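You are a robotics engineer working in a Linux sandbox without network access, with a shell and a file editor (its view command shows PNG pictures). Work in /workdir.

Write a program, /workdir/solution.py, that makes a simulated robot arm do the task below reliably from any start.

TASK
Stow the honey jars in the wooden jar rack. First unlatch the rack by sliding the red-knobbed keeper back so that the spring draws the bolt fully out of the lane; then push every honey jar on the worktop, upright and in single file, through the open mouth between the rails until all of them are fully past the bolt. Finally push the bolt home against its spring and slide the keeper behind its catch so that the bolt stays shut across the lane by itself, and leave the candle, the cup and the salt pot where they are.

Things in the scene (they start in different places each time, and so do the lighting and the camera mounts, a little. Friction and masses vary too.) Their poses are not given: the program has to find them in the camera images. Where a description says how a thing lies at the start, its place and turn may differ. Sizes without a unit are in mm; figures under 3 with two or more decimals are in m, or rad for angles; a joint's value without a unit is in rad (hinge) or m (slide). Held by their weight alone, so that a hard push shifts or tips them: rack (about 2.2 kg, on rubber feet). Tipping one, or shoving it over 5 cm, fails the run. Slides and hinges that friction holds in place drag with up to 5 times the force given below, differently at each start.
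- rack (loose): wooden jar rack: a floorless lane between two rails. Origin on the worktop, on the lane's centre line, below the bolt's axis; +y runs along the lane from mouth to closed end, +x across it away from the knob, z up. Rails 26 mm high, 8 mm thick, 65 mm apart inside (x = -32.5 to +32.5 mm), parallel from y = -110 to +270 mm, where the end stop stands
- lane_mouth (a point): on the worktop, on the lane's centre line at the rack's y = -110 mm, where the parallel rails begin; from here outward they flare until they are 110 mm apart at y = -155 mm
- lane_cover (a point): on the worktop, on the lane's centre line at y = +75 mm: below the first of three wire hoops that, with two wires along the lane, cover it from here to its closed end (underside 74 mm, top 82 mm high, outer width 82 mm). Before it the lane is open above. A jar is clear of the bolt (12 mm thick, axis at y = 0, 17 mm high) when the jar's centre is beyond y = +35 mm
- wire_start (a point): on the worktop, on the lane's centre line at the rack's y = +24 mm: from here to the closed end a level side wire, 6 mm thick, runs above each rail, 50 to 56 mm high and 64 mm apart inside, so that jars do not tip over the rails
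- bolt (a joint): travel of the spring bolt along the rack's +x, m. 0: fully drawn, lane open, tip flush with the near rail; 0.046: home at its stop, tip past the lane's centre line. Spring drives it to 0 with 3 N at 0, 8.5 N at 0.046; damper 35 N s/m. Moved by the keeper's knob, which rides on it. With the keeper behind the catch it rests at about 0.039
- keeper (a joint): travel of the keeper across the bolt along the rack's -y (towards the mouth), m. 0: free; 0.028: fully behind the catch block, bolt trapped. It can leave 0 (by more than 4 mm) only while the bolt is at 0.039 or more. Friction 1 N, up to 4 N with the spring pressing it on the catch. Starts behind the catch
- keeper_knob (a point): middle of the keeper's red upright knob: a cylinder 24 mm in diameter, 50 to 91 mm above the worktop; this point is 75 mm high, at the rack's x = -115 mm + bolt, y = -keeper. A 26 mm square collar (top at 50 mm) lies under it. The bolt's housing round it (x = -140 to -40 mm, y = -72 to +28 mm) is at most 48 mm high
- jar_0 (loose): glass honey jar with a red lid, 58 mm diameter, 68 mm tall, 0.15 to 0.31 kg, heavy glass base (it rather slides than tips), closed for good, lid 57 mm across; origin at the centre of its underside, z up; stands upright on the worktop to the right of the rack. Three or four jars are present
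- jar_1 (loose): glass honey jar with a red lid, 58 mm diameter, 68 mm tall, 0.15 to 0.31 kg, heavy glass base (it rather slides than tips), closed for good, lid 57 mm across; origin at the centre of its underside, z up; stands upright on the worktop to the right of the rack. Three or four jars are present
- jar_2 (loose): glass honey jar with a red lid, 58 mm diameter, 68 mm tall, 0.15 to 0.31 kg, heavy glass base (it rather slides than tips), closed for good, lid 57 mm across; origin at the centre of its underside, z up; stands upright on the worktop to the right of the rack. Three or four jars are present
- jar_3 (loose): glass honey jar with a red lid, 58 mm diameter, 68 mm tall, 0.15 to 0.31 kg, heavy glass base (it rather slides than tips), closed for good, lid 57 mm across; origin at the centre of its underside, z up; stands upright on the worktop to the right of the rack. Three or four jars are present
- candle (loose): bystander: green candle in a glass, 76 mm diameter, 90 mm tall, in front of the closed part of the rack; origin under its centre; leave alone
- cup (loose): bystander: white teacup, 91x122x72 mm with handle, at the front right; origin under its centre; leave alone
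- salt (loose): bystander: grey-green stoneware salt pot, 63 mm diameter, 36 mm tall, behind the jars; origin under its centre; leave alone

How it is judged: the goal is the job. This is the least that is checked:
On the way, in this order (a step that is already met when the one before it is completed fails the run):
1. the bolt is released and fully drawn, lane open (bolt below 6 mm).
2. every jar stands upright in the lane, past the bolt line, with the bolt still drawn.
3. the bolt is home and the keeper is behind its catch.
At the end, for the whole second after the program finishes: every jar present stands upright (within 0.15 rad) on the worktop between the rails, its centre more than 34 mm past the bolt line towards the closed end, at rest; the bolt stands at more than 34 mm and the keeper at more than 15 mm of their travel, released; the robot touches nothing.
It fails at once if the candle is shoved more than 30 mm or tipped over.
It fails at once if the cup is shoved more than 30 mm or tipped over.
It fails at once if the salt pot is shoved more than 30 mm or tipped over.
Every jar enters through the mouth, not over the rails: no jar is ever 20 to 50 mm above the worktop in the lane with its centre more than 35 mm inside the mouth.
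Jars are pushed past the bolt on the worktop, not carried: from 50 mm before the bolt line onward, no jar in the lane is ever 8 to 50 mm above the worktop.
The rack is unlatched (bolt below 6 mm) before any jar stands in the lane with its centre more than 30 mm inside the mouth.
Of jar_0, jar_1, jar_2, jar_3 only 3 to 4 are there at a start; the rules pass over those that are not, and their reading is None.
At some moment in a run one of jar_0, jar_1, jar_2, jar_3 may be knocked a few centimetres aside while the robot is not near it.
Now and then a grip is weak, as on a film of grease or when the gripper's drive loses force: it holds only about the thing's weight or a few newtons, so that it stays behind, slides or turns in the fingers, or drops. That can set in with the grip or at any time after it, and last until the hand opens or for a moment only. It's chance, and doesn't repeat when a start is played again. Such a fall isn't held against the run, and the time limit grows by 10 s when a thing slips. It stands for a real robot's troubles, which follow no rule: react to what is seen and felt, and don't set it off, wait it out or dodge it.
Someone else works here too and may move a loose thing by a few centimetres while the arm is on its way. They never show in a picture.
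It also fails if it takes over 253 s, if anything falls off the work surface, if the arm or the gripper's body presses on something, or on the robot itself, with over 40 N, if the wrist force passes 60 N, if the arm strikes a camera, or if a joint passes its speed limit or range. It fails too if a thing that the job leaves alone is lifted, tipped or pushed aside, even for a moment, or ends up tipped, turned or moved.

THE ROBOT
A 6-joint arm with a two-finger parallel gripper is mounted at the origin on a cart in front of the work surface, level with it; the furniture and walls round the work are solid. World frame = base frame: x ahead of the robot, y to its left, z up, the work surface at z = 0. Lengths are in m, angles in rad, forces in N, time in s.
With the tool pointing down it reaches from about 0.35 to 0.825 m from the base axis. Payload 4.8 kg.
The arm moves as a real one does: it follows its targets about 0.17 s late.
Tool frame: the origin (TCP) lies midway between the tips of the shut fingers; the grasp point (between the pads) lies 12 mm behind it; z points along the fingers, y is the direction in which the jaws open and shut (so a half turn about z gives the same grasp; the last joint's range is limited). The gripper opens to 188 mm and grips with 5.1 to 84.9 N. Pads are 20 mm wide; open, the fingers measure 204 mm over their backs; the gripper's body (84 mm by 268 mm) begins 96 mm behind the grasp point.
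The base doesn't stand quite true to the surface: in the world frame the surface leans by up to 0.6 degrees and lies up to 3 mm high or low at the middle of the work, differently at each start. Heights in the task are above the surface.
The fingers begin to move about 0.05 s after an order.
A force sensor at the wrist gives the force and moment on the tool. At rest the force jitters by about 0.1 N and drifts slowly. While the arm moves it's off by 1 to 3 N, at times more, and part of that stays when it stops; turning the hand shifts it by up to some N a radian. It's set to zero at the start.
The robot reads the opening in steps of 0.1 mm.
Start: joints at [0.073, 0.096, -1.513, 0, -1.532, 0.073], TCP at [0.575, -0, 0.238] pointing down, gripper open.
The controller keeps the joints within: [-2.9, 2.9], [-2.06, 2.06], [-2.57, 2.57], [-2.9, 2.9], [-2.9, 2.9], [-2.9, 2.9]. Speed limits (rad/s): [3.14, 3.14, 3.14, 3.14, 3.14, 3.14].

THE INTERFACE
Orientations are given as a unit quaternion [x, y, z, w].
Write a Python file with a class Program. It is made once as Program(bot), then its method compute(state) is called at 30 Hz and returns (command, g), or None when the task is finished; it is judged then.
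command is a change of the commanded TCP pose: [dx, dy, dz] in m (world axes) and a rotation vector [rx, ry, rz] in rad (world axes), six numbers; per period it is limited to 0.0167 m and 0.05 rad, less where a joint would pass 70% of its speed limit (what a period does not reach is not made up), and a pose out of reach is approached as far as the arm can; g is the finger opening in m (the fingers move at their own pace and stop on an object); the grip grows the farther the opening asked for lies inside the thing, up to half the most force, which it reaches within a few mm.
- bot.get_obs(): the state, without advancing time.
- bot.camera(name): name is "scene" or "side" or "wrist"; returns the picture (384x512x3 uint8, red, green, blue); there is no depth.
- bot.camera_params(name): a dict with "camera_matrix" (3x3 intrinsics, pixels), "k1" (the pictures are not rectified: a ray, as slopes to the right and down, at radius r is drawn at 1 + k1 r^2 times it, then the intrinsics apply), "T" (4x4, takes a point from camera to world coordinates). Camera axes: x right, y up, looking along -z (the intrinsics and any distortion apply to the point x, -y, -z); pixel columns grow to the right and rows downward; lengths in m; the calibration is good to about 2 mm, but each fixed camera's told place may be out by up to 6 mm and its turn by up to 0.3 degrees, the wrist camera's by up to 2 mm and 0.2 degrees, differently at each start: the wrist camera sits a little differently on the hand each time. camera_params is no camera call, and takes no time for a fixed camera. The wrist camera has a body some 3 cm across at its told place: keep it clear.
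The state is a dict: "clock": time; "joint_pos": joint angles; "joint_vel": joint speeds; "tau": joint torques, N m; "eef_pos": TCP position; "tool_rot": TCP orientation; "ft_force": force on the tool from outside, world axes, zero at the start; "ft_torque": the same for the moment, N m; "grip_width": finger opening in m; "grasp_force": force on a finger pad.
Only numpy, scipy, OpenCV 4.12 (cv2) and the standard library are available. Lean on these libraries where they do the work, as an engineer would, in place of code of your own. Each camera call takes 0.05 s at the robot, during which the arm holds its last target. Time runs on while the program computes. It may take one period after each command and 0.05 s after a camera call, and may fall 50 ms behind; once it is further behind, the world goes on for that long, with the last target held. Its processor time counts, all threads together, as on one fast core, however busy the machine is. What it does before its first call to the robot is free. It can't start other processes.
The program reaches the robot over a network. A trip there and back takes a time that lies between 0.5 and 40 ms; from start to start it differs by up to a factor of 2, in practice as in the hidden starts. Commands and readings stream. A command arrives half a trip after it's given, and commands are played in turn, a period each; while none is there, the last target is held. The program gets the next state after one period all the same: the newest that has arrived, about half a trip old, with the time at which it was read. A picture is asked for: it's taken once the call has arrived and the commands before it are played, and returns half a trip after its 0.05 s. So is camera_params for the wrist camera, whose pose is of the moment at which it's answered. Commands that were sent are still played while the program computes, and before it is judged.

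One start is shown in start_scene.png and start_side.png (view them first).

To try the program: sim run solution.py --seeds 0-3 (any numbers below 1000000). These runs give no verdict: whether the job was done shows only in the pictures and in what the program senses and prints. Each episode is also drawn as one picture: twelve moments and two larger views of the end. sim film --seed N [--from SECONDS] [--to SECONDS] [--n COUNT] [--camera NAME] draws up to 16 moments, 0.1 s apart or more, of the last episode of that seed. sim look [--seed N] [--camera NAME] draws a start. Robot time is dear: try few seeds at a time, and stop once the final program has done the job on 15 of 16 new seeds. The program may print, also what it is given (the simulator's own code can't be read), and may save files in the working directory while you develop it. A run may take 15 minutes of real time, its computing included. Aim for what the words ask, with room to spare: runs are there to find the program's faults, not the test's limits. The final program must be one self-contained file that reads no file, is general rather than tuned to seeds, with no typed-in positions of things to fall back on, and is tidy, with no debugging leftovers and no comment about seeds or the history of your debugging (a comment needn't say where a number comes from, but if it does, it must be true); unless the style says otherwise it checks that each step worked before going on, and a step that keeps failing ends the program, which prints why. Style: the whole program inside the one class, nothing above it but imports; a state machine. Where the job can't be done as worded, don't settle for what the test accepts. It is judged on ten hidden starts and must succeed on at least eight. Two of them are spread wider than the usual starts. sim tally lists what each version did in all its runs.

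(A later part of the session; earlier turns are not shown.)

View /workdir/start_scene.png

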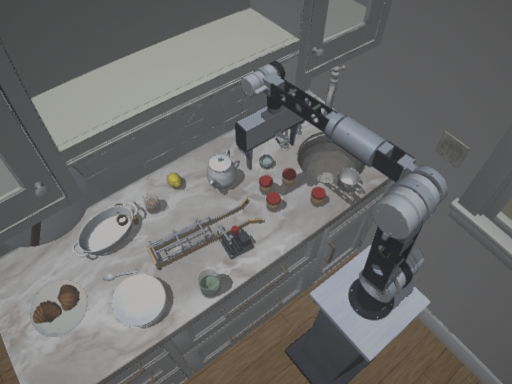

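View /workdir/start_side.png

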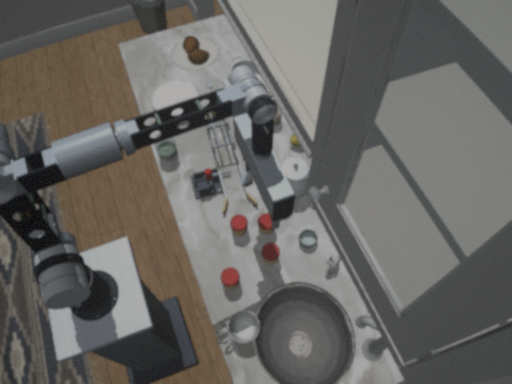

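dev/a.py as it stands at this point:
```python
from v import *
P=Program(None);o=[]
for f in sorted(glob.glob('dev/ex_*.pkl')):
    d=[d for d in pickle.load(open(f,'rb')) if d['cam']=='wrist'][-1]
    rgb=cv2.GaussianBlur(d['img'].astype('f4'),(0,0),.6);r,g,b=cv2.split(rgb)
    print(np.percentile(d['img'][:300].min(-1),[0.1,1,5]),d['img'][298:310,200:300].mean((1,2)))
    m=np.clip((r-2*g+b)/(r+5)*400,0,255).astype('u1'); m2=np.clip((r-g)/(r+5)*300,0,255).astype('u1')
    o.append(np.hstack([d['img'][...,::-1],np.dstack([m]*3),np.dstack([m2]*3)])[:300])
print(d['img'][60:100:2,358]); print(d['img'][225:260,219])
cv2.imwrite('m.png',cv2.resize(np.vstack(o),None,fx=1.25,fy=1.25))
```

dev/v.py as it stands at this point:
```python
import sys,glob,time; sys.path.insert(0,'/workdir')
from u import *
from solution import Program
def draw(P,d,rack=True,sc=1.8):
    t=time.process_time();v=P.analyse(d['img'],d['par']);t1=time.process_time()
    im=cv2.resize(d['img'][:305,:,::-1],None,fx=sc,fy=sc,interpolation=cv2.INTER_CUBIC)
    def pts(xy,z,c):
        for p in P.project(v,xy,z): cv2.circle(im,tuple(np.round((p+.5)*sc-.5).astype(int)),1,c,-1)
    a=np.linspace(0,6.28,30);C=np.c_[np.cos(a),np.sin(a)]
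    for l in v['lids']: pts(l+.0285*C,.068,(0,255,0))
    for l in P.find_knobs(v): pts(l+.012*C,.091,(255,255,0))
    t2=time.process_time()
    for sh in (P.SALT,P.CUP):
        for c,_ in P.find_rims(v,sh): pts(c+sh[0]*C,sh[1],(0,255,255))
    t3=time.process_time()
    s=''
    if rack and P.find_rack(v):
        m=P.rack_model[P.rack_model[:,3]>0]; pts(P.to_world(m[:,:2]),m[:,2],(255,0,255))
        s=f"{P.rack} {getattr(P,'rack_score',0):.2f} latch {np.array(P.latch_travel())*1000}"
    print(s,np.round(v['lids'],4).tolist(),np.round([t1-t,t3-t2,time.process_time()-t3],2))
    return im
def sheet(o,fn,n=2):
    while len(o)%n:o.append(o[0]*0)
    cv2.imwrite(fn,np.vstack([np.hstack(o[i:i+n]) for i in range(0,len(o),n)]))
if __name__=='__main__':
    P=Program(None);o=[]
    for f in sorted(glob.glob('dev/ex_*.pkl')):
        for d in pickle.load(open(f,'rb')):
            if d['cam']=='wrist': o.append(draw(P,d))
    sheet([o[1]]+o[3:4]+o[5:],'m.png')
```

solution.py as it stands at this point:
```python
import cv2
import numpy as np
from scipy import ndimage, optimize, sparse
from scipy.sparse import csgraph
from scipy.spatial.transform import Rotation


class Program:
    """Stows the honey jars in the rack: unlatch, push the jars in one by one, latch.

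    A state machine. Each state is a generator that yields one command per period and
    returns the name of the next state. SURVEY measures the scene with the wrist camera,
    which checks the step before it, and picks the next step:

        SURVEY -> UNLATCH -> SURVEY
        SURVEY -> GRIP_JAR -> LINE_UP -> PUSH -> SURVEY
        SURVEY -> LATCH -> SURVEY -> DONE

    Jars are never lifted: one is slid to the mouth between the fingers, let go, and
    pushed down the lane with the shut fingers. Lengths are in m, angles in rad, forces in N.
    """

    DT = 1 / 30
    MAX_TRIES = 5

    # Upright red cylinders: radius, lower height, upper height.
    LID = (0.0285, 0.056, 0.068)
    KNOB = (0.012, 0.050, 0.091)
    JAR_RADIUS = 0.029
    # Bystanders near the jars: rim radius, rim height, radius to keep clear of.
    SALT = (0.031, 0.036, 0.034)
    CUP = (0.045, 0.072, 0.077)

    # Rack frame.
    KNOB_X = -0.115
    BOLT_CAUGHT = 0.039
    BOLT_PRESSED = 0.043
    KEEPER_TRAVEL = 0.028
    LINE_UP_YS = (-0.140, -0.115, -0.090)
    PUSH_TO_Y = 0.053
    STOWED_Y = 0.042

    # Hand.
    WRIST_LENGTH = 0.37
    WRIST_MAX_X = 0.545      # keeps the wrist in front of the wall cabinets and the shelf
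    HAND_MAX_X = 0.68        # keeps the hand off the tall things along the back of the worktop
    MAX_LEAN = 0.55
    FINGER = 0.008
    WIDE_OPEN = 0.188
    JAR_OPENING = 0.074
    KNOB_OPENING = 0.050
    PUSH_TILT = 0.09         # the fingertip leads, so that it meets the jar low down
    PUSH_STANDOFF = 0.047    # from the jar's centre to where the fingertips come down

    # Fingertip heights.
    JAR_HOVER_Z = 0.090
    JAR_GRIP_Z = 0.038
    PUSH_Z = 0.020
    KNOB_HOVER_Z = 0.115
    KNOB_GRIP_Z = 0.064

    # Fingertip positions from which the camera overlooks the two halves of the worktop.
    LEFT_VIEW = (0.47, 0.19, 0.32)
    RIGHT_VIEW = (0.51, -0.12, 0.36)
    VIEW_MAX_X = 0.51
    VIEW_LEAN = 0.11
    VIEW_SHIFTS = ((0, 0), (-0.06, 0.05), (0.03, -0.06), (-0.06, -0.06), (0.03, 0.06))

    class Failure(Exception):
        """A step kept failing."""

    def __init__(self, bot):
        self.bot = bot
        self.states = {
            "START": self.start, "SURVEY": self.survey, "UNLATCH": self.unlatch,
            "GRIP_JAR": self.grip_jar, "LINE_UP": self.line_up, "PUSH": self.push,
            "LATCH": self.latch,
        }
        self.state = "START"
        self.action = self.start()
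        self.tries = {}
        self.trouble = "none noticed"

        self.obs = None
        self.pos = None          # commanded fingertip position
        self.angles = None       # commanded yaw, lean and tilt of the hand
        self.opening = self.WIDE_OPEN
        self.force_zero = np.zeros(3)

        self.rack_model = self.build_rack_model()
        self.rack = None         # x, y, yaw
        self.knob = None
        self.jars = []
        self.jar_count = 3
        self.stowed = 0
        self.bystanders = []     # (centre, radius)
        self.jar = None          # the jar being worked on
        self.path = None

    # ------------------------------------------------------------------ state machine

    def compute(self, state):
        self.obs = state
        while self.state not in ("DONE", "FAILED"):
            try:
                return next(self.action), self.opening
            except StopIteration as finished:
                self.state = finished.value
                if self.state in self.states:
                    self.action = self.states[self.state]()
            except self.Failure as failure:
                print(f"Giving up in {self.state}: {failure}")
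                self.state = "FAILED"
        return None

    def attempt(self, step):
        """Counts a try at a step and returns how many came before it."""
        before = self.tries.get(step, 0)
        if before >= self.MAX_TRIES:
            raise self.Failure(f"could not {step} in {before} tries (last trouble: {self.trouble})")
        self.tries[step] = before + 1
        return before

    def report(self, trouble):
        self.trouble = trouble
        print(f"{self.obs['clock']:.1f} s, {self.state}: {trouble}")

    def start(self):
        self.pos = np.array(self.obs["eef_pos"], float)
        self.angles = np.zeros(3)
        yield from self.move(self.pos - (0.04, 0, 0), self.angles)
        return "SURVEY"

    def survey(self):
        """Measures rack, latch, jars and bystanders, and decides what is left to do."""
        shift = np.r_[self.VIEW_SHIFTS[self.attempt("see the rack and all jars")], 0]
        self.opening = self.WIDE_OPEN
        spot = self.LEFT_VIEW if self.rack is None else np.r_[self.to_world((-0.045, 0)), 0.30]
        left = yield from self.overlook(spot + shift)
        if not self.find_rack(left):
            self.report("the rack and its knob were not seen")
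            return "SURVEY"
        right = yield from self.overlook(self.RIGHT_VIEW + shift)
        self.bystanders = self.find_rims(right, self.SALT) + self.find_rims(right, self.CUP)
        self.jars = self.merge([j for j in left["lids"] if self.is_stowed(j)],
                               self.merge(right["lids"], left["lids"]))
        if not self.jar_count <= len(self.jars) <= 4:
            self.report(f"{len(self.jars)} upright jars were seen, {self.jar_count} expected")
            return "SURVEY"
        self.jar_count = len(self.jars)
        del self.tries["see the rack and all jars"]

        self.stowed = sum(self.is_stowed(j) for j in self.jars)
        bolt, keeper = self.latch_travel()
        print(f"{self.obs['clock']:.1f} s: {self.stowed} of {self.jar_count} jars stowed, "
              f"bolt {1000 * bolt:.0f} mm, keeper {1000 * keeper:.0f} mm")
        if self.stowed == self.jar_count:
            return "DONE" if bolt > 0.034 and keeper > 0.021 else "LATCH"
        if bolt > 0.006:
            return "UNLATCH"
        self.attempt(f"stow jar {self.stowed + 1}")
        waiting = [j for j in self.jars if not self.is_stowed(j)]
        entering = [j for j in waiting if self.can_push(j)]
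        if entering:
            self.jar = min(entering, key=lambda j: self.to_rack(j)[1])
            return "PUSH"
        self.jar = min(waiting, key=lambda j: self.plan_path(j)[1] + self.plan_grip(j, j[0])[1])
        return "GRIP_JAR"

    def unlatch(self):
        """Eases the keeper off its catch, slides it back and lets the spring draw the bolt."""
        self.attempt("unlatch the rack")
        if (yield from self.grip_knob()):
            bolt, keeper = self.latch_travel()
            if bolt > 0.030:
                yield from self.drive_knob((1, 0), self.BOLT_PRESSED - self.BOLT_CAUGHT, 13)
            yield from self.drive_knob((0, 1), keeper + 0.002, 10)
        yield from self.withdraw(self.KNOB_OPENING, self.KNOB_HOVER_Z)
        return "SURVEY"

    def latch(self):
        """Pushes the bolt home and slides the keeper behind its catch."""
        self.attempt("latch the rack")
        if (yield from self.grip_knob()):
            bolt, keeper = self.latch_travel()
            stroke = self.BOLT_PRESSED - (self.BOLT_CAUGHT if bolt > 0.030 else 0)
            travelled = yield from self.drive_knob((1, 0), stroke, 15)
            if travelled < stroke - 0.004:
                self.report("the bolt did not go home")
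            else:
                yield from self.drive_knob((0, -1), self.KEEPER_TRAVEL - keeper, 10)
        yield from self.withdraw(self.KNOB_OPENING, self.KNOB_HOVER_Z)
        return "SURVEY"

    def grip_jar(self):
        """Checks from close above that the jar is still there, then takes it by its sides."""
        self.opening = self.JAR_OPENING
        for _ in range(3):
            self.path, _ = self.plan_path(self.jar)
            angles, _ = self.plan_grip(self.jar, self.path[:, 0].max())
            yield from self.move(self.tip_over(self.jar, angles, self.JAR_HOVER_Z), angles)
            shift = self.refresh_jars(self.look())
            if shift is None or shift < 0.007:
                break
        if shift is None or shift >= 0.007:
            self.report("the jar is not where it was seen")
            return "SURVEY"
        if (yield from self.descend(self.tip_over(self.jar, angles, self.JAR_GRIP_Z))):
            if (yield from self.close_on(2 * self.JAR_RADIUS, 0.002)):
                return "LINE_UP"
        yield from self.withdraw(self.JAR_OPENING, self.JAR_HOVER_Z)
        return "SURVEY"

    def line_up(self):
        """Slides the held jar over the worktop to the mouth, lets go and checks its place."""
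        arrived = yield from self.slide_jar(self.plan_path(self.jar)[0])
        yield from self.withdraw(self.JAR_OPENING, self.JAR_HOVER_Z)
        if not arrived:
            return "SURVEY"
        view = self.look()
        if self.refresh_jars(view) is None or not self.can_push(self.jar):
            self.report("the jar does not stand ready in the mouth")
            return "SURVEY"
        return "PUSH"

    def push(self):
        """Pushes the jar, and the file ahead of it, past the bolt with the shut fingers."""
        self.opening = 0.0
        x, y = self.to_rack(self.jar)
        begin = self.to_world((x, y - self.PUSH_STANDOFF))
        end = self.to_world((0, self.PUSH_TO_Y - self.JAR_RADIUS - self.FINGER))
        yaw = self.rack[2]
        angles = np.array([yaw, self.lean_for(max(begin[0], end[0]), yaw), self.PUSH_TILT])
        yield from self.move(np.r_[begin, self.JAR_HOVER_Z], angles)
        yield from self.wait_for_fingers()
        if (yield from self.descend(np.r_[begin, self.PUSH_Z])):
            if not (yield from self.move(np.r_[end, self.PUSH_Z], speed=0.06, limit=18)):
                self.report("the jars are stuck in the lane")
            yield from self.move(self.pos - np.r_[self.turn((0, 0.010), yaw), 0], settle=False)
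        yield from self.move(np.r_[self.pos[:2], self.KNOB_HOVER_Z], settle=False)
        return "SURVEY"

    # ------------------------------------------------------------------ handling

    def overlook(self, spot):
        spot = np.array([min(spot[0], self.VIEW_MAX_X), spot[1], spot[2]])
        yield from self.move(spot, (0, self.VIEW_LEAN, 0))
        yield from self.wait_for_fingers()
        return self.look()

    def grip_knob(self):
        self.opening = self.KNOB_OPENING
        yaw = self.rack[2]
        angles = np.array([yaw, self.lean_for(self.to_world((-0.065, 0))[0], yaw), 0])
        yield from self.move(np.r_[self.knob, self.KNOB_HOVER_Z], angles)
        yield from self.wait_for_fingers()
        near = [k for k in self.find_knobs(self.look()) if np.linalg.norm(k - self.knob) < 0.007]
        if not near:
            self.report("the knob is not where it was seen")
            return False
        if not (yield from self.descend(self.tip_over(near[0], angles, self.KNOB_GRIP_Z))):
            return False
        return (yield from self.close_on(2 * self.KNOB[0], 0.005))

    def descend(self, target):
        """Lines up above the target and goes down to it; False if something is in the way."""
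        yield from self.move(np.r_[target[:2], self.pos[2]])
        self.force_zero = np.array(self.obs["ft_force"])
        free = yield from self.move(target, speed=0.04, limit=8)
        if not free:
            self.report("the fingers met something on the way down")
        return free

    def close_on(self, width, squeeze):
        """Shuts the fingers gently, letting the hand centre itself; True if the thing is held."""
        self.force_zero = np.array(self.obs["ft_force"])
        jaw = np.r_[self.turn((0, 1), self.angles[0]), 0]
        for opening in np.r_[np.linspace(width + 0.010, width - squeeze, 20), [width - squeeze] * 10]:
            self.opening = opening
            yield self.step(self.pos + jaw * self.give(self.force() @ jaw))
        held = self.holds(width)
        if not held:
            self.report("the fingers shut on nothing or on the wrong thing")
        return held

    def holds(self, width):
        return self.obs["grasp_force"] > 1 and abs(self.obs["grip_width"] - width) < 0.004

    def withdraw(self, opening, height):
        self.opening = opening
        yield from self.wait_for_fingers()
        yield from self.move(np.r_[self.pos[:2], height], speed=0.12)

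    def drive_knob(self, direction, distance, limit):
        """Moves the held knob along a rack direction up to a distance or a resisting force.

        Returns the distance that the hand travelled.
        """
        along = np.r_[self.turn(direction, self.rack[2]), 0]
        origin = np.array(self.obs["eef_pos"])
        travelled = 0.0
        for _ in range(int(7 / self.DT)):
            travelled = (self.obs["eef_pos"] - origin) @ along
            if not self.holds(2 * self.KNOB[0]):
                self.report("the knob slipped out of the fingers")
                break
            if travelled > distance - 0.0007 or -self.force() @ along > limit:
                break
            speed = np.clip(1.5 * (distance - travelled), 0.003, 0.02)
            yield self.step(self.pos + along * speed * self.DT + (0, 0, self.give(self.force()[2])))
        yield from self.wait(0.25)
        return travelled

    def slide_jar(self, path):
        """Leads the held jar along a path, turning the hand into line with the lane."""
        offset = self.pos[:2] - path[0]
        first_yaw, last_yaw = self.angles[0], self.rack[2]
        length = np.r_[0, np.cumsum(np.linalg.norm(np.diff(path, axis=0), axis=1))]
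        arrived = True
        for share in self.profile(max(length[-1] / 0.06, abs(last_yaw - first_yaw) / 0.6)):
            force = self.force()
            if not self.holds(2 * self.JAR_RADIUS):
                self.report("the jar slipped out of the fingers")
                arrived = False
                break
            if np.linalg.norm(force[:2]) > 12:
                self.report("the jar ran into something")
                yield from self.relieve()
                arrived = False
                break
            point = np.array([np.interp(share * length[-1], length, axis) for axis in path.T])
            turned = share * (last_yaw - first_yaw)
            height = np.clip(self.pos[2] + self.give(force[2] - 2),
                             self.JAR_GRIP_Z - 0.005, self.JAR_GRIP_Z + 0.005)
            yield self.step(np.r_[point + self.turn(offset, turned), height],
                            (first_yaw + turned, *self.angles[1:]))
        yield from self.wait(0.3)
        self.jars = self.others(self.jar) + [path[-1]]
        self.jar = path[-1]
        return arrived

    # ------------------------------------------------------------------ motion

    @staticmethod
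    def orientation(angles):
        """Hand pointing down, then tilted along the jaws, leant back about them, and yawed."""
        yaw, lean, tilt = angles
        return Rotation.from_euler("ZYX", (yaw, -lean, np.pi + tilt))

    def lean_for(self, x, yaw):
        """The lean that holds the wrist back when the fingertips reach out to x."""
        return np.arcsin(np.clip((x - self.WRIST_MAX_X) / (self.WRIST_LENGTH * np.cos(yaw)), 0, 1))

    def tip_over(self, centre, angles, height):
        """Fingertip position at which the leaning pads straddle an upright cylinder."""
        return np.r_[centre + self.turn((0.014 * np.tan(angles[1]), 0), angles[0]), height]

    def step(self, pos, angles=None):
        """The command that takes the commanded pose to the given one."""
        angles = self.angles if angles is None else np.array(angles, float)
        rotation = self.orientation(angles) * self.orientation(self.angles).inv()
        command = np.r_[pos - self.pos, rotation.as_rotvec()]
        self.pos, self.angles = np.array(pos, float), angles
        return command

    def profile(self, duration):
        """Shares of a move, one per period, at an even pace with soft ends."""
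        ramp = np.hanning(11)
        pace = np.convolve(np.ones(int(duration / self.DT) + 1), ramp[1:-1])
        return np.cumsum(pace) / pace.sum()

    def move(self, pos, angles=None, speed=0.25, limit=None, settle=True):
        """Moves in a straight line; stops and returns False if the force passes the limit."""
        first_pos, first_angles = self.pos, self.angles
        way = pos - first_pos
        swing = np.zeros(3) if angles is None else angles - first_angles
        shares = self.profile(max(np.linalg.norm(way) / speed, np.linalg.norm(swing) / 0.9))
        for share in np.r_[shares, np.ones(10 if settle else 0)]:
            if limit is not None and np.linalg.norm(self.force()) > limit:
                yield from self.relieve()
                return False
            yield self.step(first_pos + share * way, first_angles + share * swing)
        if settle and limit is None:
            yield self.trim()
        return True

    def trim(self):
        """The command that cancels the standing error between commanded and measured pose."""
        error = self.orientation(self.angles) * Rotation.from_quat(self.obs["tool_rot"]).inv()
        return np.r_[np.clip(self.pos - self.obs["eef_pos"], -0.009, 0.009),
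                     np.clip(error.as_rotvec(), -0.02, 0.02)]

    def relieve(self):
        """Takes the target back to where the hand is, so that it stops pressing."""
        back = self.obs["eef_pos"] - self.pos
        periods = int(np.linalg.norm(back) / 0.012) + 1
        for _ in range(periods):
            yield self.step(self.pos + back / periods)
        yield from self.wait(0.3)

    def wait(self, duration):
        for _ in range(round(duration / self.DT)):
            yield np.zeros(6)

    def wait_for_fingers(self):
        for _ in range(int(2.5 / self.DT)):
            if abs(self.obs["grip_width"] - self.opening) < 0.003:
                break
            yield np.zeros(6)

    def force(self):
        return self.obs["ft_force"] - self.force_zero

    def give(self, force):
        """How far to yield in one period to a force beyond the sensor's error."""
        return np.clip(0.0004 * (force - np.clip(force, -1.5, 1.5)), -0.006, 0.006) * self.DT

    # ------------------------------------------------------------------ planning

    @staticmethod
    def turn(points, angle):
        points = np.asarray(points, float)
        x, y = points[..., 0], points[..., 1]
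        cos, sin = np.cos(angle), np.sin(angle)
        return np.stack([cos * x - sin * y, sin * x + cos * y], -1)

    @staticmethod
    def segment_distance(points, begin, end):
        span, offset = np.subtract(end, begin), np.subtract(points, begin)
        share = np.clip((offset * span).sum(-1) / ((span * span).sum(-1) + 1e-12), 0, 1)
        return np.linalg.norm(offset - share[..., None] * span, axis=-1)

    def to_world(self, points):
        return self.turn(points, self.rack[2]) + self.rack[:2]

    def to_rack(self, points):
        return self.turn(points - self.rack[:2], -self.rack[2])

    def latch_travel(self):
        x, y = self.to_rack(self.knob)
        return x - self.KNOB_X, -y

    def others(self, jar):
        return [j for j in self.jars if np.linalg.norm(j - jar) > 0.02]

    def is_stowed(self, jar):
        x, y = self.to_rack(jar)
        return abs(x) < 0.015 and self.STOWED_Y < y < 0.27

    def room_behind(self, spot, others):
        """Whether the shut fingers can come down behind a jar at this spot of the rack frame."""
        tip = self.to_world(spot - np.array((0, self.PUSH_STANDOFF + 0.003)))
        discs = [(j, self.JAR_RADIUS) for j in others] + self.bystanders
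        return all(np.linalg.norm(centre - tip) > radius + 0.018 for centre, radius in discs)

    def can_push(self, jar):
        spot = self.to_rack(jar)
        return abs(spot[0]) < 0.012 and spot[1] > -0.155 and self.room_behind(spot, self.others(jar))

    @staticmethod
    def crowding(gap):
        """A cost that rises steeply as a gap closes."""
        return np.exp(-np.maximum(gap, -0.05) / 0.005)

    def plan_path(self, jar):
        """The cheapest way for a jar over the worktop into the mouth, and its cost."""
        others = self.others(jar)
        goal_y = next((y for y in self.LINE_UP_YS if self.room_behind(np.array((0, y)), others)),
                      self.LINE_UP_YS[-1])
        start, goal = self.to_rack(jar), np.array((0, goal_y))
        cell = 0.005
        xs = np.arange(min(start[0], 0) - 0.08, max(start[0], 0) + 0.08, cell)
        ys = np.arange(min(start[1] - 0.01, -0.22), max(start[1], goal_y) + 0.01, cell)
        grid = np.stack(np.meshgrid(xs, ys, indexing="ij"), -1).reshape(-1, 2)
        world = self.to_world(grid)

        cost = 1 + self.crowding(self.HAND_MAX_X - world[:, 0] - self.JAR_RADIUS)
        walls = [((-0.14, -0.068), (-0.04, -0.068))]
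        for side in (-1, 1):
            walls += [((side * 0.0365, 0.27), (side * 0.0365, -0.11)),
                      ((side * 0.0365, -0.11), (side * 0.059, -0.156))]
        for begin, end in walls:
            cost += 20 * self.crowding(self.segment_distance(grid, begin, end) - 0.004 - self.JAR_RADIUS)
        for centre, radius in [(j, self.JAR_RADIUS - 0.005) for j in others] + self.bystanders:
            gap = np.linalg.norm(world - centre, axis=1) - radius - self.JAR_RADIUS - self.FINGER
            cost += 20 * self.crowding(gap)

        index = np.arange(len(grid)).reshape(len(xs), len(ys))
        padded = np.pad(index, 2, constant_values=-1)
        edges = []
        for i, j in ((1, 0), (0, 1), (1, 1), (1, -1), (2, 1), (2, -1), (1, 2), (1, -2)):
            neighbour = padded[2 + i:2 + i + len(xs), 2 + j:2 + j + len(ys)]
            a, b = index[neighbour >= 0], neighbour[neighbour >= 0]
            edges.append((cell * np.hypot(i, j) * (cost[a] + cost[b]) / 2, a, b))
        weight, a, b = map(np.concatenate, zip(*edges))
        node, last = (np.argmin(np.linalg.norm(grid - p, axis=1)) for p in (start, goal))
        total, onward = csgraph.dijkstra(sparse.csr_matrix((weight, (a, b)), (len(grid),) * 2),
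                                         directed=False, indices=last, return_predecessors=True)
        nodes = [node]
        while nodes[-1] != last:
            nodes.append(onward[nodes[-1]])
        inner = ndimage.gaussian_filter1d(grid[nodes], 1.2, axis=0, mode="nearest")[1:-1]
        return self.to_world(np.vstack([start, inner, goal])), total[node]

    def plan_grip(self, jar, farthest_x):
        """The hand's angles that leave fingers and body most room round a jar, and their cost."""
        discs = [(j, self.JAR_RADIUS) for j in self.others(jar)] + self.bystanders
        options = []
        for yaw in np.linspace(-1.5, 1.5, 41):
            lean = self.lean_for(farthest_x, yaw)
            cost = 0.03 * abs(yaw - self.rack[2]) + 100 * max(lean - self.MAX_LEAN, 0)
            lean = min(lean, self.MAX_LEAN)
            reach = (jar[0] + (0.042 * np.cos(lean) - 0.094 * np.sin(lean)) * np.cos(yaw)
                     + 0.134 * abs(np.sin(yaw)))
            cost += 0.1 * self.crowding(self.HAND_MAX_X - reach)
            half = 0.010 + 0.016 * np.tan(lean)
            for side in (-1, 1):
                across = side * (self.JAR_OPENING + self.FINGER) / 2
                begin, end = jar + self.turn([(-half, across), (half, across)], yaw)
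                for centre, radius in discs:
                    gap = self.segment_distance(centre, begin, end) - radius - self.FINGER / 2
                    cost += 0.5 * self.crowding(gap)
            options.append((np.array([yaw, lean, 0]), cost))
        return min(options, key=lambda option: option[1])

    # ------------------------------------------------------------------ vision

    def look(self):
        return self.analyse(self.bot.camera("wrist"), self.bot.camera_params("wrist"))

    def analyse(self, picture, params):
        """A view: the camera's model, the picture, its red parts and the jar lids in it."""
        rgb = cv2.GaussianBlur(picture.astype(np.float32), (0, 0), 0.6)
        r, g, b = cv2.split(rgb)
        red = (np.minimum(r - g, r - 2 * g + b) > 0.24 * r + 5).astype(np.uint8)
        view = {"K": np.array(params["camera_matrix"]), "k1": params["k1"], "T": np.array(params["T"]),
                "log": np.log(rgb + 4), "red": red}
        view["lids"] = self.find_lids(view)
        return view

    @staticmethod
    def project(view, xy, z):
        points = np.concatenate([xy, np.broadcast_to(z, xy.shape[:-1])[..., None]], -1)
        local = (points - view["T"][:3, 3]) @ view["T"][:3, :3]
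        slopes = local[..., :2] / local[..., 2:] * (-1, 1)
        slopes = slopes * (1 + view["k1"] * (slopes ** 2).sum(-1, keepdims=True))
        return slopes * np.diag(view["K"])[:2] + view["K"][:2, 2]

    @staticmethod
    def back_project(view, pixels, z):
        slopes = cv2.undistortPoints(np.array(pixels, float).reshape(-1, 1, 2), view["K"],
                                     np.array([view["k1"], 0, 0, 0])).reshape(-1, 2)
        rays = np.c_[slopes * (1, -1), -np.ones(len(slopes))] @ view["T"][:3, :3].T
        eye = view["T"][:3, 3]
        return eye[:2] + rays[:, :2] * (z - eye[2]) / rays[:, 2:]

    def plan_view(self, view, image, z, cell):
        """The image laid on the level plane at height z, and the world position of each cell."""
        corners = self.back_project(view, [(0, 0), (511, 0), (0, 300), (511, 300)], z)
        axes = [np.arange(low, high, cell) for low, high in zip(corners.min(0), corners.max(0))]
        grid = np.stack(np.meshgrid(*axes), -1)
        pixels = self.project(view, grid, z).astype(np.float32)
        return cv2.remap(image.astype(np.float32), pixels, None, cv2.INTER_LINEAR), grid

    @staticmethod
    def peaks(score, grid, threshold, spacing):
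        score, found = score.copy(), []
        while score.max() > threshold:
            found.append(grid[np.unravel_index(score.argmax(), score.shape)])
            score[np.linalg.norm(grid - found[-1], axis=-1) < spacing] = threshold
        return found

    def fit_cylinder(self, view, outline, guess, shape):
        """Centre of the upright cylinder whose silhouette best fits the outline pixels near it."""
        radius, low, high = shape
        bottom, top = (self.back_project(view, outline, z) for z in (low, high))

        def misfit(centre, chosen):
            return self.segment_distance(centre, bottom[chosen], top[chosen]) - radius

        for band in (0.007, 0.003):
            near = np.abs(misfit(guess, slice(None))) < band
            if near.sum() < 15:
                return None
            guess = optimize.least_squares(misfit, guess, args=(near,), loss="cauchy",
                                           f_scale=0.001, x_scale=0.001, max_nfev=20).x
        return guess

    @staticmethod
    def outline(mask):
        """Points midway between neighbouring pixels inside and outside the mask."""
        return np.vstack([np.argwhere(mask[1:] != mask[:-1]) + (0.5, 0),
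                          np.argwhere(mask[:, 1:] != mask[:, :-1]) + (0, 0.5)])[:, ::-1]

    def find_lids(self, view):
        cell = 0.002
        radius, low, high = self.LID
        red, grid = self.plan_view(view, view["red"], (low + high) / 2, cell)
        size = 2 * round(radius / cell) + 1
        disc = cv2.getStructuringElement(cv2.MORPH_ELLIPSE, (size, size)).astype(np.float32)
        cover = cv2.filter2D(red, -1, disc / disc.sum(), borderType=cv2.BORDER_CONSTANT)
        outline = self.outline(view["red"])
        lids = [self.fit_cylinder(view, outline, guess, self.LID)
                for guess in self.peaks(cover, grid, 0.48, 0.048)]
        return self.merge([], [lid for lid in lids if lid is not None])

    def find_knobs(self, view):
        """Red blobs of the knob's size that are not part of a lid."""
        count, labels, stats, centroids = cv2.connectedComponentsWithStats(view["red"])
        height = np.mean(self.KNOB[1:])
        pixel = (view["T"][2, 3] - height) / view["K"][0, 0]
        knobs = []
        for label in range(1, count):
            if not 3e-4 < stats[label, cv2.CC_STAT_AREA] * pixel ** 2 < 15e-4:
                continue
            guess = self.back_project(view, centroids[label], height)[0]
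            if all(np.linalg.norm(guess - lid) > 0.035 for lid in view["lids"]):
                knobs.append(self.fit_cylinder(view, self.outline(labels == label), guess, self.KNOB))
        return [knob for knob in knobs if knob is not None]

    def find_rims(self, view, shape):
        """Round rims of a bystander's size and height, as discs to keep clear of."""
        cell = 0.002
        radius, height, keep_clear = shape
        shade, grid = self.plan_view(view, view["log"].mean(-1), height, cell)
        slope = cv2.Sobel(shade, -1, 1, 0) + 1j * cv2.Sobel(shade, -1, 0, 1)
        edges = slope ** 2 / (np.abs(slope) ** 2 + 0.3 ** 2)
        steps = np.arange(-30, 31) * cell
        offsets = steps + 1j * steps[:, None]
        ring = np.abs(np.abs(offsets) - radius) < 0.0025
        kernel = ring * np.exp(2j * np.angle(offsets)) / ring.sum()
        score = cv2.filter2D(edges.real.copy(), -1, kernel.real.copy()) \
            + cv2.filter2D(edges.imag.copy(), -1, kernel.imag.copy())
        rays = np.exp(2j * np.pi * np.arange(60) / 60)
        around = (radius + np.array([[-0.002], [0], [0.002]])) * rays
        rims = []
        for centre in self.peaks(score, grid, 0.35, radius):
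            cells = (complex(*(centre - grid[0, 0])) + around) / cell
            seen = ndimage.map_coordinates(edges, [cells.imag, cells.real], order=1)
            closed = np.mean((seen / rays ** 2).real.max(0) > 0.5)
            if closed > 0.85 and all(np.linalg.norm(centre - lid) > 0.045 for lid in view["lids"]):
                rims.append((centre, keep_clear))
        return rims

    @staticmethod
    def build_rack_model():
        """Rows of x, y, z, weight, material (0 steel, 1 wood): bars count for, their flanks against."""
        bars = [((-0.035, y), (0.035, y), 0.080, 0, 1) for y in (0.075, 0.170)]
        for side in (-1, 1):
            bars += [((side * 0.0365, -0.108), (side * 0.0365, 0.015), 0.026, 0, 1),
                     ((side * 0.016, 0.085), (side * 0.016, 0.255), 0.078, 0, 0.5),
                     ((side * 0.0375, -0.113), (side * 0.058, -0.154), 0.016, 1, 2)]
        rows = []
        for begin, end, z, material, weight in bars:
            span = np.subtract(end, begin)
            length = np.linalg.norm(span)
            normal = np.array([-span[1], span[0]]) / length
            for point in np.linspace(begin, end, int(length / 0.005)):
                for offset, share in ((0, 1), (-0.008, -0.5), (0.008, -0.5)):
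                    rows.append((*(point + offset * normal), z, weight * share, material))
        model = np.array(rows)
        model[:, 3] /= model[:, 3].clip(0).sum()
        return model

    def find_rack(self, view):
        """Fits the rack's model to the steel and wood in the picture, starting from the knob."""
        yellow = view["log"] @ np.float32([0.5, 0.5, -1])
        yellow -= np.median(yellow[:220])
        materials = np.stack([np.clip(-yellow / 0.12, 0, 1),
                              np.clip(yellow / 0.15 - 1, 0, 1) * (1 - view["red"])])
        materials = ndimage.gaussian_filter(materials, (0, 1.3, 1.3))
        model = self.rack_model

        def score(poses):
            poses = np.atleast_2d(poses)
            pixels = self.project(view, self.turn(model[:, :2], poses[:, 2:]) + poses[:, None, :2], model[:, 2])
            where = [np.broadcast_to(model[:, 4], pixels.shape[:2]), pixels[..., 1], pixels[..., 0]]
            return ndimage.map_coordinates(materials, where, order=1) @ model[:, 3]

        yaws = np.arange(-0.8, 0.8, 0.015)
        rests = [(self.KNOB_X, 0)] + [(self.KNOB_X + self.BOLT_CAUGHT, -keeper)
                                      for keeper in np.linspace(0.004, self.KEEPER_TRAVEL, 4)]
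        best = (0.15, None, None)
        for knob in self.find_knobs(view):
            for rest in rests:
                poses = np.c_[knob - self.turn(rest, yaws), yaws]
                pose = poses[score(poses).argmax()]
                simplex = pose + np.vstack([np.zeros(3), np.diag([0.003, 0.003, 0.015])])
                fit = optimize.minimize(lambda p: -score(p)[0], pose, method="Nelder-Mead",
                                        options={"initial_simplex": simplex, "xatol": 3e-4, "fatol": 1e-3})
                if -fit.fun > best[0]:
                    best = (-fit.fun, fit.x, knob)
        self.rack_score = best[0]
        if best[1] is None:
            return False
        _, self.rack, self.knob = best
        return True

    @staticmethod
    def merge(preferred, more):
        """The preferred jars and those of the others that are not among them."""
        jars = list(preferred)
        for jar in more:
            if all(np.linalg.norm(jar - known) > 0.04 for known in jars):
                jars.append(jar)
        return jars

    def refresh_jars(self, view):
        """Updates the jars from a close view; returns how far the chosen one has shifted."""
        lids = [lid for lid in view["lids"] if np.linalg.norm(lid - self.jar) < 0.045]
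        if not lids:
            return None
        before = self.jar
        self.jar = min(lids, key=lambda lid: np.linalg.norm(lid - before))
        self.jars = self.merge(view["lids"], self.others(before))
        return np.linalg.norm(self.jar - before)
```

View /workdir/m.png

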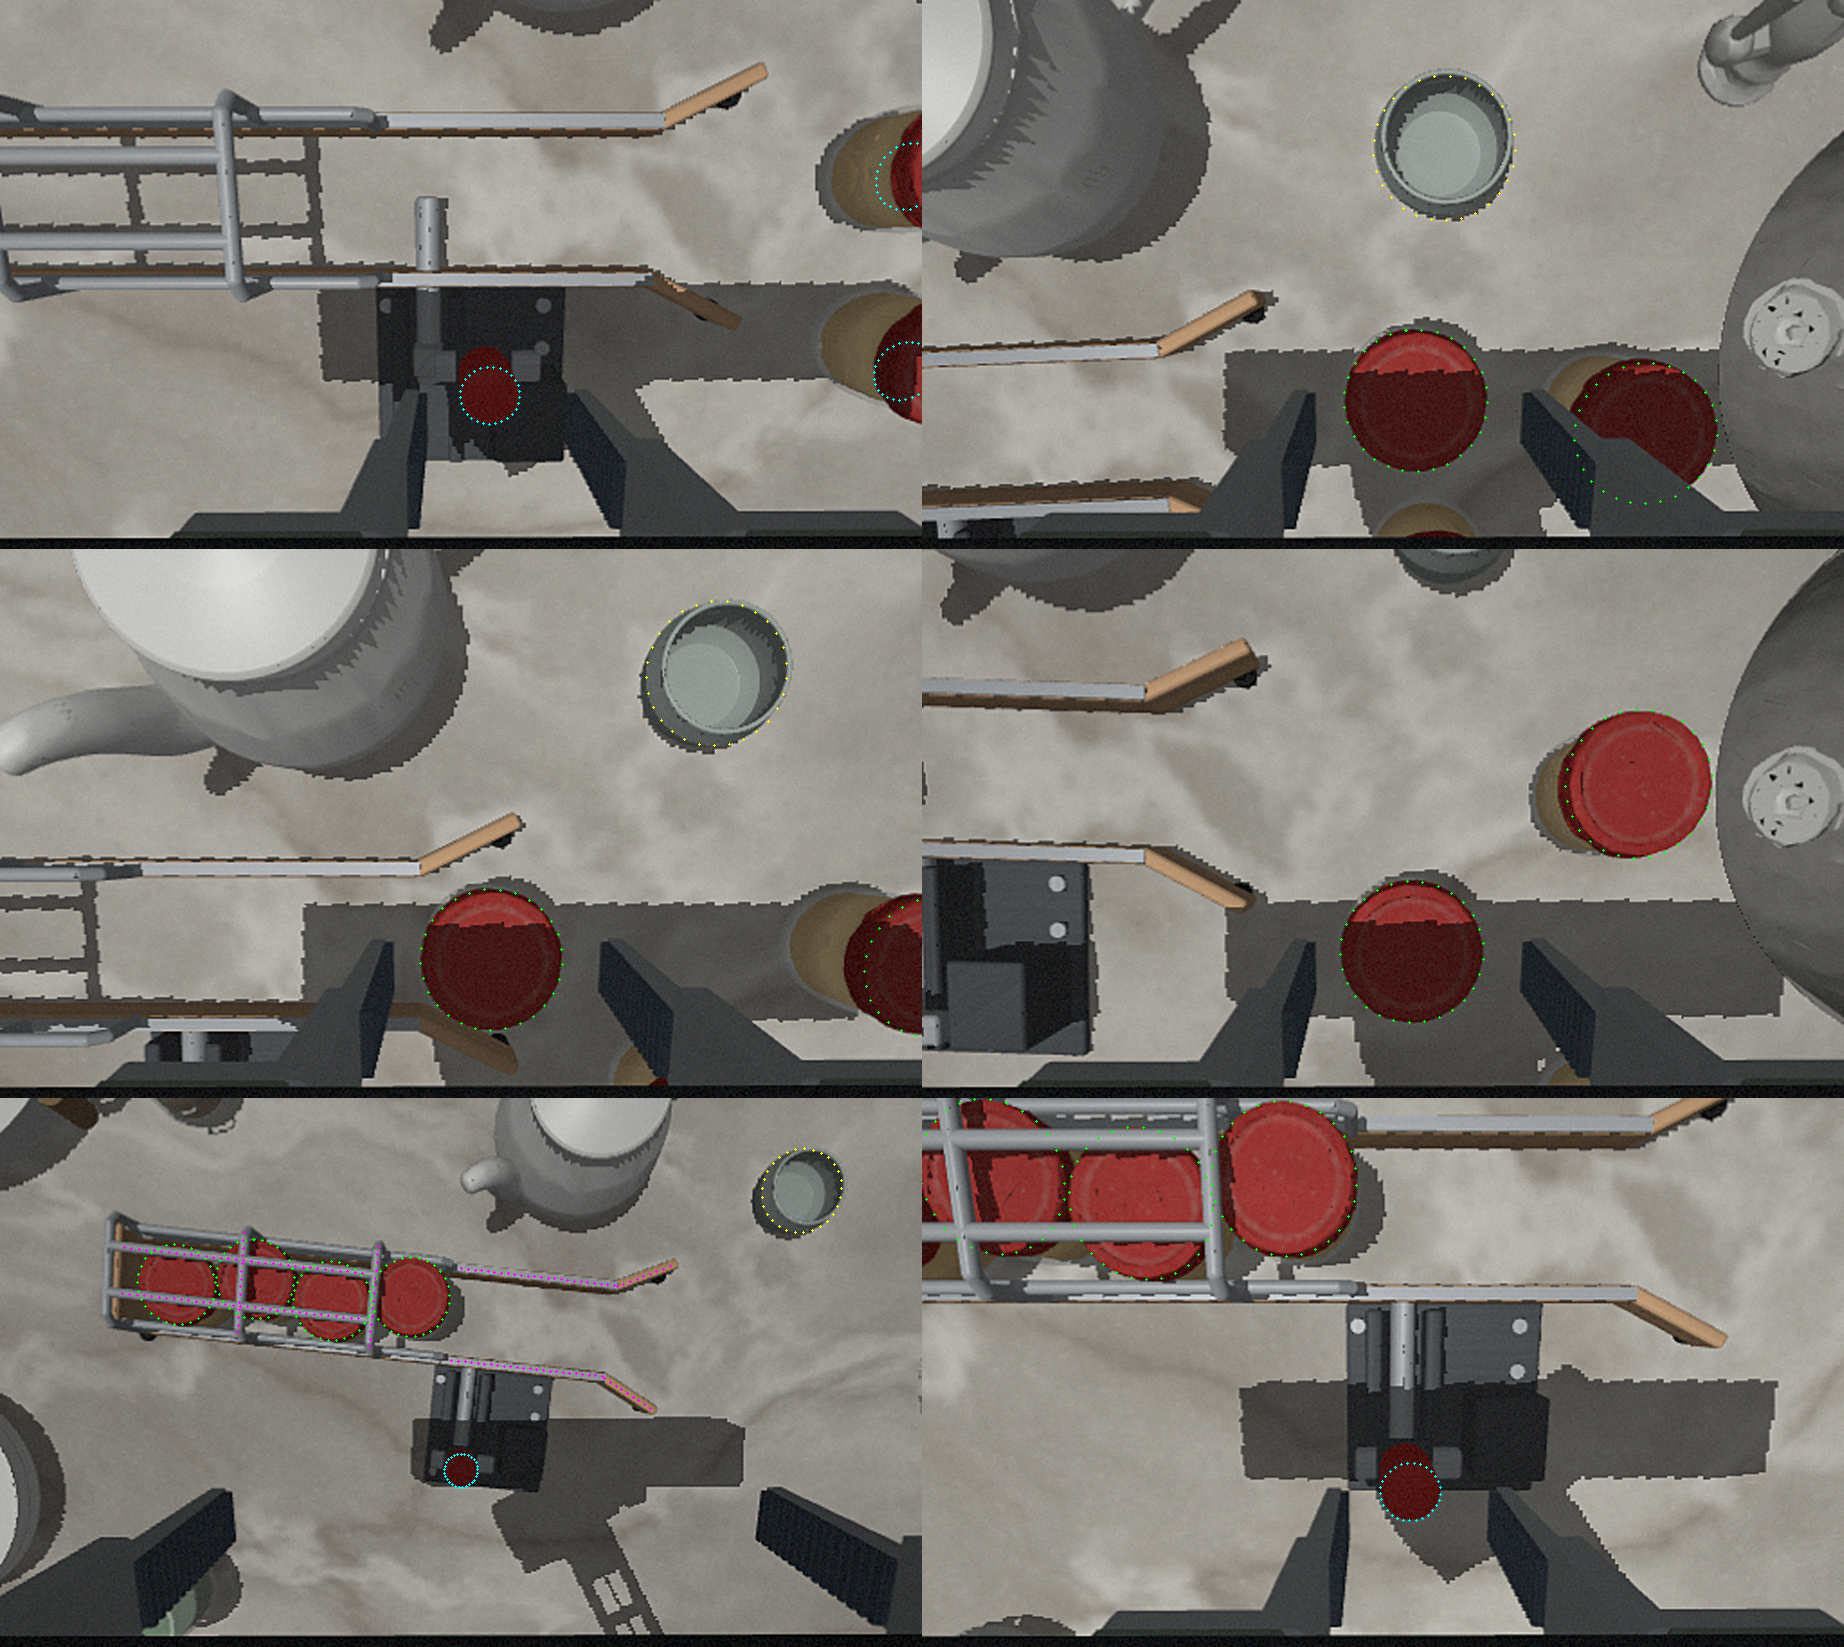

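```bash
cd /workdir && python3 - <<'E'
s=open('solution.py').read()
def rep(a,b):
    global s
    assert s.count(a)==1,a
    s=s.replace(a,b)
a=s.index("        yaws = np.arange(-0.8");b=s.index("    @staticmethod\n    def merge")
s=s[:a]+'''        yaws = np.arange(-0.7, 0.7, 0.015)
        places = [(self.KNOB_X + bolt, 0) for bolt in np.linspace(0, self.BOLT_CAUGHT, 6)]
        places += [(self.KNOB_X + self.BOLT_CAUGHT, -keeper)
                   for keeper in np.linspace(0, self.KEEPER_TRAVEL, 5)[1:]]
        guesses = []
        for knob in self.find_knobs(view):
            for place in places:
                poses = np.c_[knob - self.turn(place, yaws), yaws]
                scores = score(poses)
                guesses.append((scores.max(), poses[scores.argmax()], knob))
        if not guesses:
            return False
        _, pose, knob = max(guesses, key=lambda guess: guess[0])
        simplex = pose + np.vstack([np.zeros(3), np.diag([0.003, 0.003, 0.015])])
        fit = optimize.minimize(lambda p: -score(p)[0], pose, method="Nelder-Mead",
                                options={"initial_simplex": simplex, "xatol": 3e-4, "fatol": 1e-3})
        self.rack_score = -fit.fun
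        if -fit.fun < 0.2:
            return False
        self.rack, self.knob = fit.x, knob
        return True

'''+s[b:]
rep('''        self.attempt("latch the rack")
        if (yield from self.grip_knob()):
            bolt, keeper = self.latch_travel()
            stroke = self.BOLT_PRESSED - (self.BOLT_CAUGHT if bolt > 0.030 else 0)
''','''        retries = self.attempt("latch the rack")
        if (yield from self.grip_knob()):
            bolt, keeper = self.latch_travel()
            stroke = self.BOLT_PRESSED - (bolt if bolt > self.BOLT_DRAWN else 0) + 0.001 * retries
''')
rep("        if bolt > 0.006:\n","        if bolt > self.BOLT_DRAWN:\n")
rep("    BOLT_CAUGHT = 0.039\n","    BOLT_DRAWN = 0.004\n    BOLT_CAUGHT = 0.039\n")
a=s.index("        self.opening = self.JAR_OPENING\n        for _ in range(3)");b=s.index("        if (yield from self.descend(self.tip_over(self.jar")
s=s[:a]+'''        self.opening = self.JAR_OPENING
        below_cabinets = np.array([min(self.jar[0], self.WRIST_MAX_X), self.jar[1], 0.2])
        yield from self.move(below_cabinets, settle=False)
        angles, _ = self.plan_grip(self.jar)
        for _ in range(3):
            yield from self.move(self.tip_over(self.jar, angles, self.JAR_HOVER_Z), angles)
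            shift = self.refresh(self.look())
            if shift is None:
                self.report("the jar is not where it was seen")
                return "SURVEY"
            better, _ = self.plan_grip(self.jar)
            if shift < 0.007 and abs(better[0] - angles[0]) < 0.2:
                break
            self.report("the jars have shifted")
            angles = better
        else:
            return "SURVEY"
'''+s[b:]
rep("self.plan_grip(j, j[0])[1]","self.plan_grip(j)[1]")
rep("    def plan_grip(self, jar, farthest_x):","    def plan_grip(self, jar):")
rep("        options = []\n","        mouth = self.to_world((0, self.LINE_UP_YS[0]))\n        options = []\n")
rep("            lean = self.lean_for(farthest_x, yaw)\n","            lean = max(self.lean_for(jar[0], yaw), self.lean_for(mouth[0], yaw / 2))\n")
rep("        self.path = None\n","")
rep('''        view = self.look()
        if self.refresh_jars(view) is None''','''        if self.refresh(self.look()) is None''')
rep('''    def refresh_jars(self, view):
        """Updates the jars from a close view; returns how far the chosen one has shifted."""
''','''    def refresh(self, view):
        """Updates jars and bystanders from a close view; returns how far the chosen jar has shifted."""
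        self.bystanders += [(centre, radius) for centre, radius in self.find_bystanders(view)
                            if all(np.linalg.norm(centre - known) > 0.008 for known, _ in self.bystanders)]
''')
rep("self.find_rims(right, self.SALT) + self.find_rims(right, self.CUP)","self.find_bystanders(right)")
rep('''    def find_rims(self''','''    def find_bystanders(self, view):
        """The salt pot and the cup; the rack's rails and bolt, which can pass for a rim, are left out."""
        rims = self.find_rims(view, self.SALT) + self.find_rims(view, self.CUP)
        return [(centre, radius) for centre, radius in rims
                if self.segment_distance(self.to_rack(centre), (0, -0.14), (0, 0.27)) > 0.04]

    def find_rims(self''')
open('solution.py','w').write(s)
E
cat > dev/marg.py <<'E'
import sys;from v import *
P=Program(None)
def peaks(score,grid,th,sp):
    f=Program.peaks(score,grid,th-.2,sp)
    if th>.4: P.cov=[round(float(score[np.all(grid==p,-1)][0]),2) for p in f]
    return Program.peaks(score,grid,th,sp)
P.peaks=peaks
for f in sys.argv[1:]:
    L,I=pickle.load(open(f,'rb'));print(f)
    for d in I:
        if d['state']=='SURVEY' and d['par']['T'][1,3]>0.05:
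            v=P.analyse(d['img'],d['par']);t=time.process_time();ok=P.find_rack(v)
            print(' ',round(d['t']),ok,P.rack,round(getattr(P,'rack_score',0),2),np.round(np.array(P.latch_travel())*1000,1),P.cov,round(time.process_time()-t,2))
E
python3 dev/marg.py dev/run_*.pkl; cat solution.py dev/tail.py > dev/dbg.py; time sim run dev/dbg.py --seeds 4-7
```

```text
dev/run_21516_1382.pkl
  2 True [ 0.6075  0.1943 -0.1081] 0.58 [38.  27.1] [0.99, 0.99, 0.98, 0.73] 0.11
  19 True [ 0.607   0.1936 -0.105 ] 0.61 [-0.8 -0.1] [0.99, 0.99, 0.9] 0.09
  41 True [ 0.6067  0.1937 -0.1049] 0.61 [-0.8  0.1] [0.99, 0.96, 0.92] 0.09
  63 True [ 0.6068  0.1937 -0.1049] 0.61 [-0.8  0.1] [0.95, 0.91, 0.73] 0.09
  87 True [ 0.6068  0.1932 -0.1054] 0.61 [-0.9 -0.1] [0.94, 0.72, 0.61] 0.09
  111 True [ 0.6069  0.1934 -0.1056] 0.62 [-0.9 -0. ] [0.96, 0.74, 0.73, 0.6] 0.09
  129 True [ 0.6086  0.1921 -0.0993] 0.61 [38.1 28.3] [0.94, 0.75, 0.74, 0.59] 0.09
seed 4: ran (111.93 s, 2.02 s of it while the program computed)
  peaks (forces smoothed over 0.04 s; joint_speed as a share of its limit): {'wrist_N': 10.48, 'joint_speed': 0.29}
  printed:
    4.6 s: 0 of 3 jars stowed, bolt 38 mm, keeper 22 mm
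    21.1 s: 0 of 3 jars stowed, bolt -0 mm, keeper 0 mm
    43.6 s: 1 of 3 jars stowed, bolt -0 mm, keeper 0 mm
    67.4 s: 2 of 3 jars stowed, bolt -0 mm, keeper 0 mm
    92.4 s: 3 of 3 jars stowed, bolt -1 mm, keeper 0 mm
    110.2 s: 3 of 3 jars stowed, bolt 38 mm, keeper 28 mm
    run_21745_1484 rack [ 0.4973  0.2403 -0.0825] jars [[2.0, 52.0], [-5.0, 109.0], [2.0, 164.0]] by [[0.379, -0.273], [0.396, -0.261]]
seed 5: ran (126.88 s, 2.38 s of it while the program computed)
  peaks (forces smoothed over 0.04 s; joint_speed as a share of its limit): {'wrist_N': 11.12, 'joint_speed': 0.25}; upsets: ['jar_3 knocked at 67.0 s']
  printed:
    4.5 s: 0 of 3 jars stowed, bolt 38 mm, keeper 22 mm
    21.3 s: 0 of 3 jars stowed, bolt 0 mm, keeper 2 mm
    45.3 s: 1 of 3 jars stowed, bolt 0 mm, keeper 2 mm
    70.2 s: 1 of 3 jars stowed, bolt 0 mm, keeper 2 mm
    82.3 s: 2 of 3 jars stowed, bolt 0 mm, keeper 2 mm
    107.1 s: 3 of 3 jars stowed, bolt 0 mm, keeper 2 mm
    125.2 s: 3 of 3 jars stowed, bolt 39 mm, keeper 28 mm
    run_21772_1491 rack [ 0.5482  0.2854 -0.0327] jars [[-5.0, 51.0], [1.0, 108.0], [-4.0, 164.0]] by [[0.694, -0.069], [0.406, -0.287], [0.4, -0.296]]
seed 6: ran (112.8 s, 2.17 s of it while the program computed)
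  peaks (forces smoothed over 0.04 s; joint_speed as a share of its limit): {'wrist_N': 11.04, 'joint_speed': 0.28}; upsets: ['jar_0 knocked at 18.4 s']
  printed:
    4.5 s: 0 of 3 jars stowed, bolt 38 mm, keeper 25 mm
    21.2 s: 0 of 3 jars stowed, bolt -1 mm, keeper 1 mm
    44.6 s: 1 of 3 jars stowed, bolt -1 mm, keeper 1 mm
    68.5 s: 2 of 3 jars stowed, bolt -1 mm, keeper 1 mm
    93.3 s: 3 of 3 jars stowed, bolt -1 mm, keeper 1 mm
    111.1 s: 3 of 3 jars stowed, bolt 38 mm, keeper 28 mm
    run_21744_1486 rack [ 0.6042  0.2461 -0.0113] jars [[-2.0, 53.0], [-5.0, 111.0], [1.0, 167.0]] by [[0.714, -0.029], [0.374, -0.311], [0.375, -0.311]]
seed 7: ran (111.23 s, 2.26 s of it while the program computed)
  peaks (forces smoothed over 0.04 s; joint_speed as a share of its limit): {'wrist_N': 14.31, 'joint_speed': 0.23}; upsets: ['jar_1 knocked at 31.2 s']
  printed:
    4.5 s: 0 of 3 jars stowed, bolt 38 mm, keeper 24 mm
    22.1 s: 0 of 3 jars stowed, bolt -0 mm, keeper -0 mm
    44.3 s: 1 of 3 jars stowed, bolt -1 mm, keeper -0 mm
    68.0 s: 2 of 3 jars stowed, bolt -1 mm, keeper -0 mm
    92.3 s: 3 of 3 jars stowed, bolt -0 mm, keeper -0 mm
    109.5 s: 3 of 3 jars stowed, bolt 38 mm, keeper 28 mm
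    run_21744_1489 rack [ 0.5475  0.1765 -0.0625] jars [[5.0, 51.0], [-5.0, 108.0], [3.0, 164.0]] by [[0.722, -0.004], [0.372, -0.29]]
seed 4 drawn, picture: /workdir/pics/film_9_4.png
seed 5 drawn, picture: /workdir/pics/film_9_5.png
seed 6 drawn, picture: /workdir/pics/film_9_6.png
seed 7 drawn, picture: /workdir/pics/film_9_7.png
4 run

real	3m5.767s
user	0m0.034s
sys	0m0.005s
```

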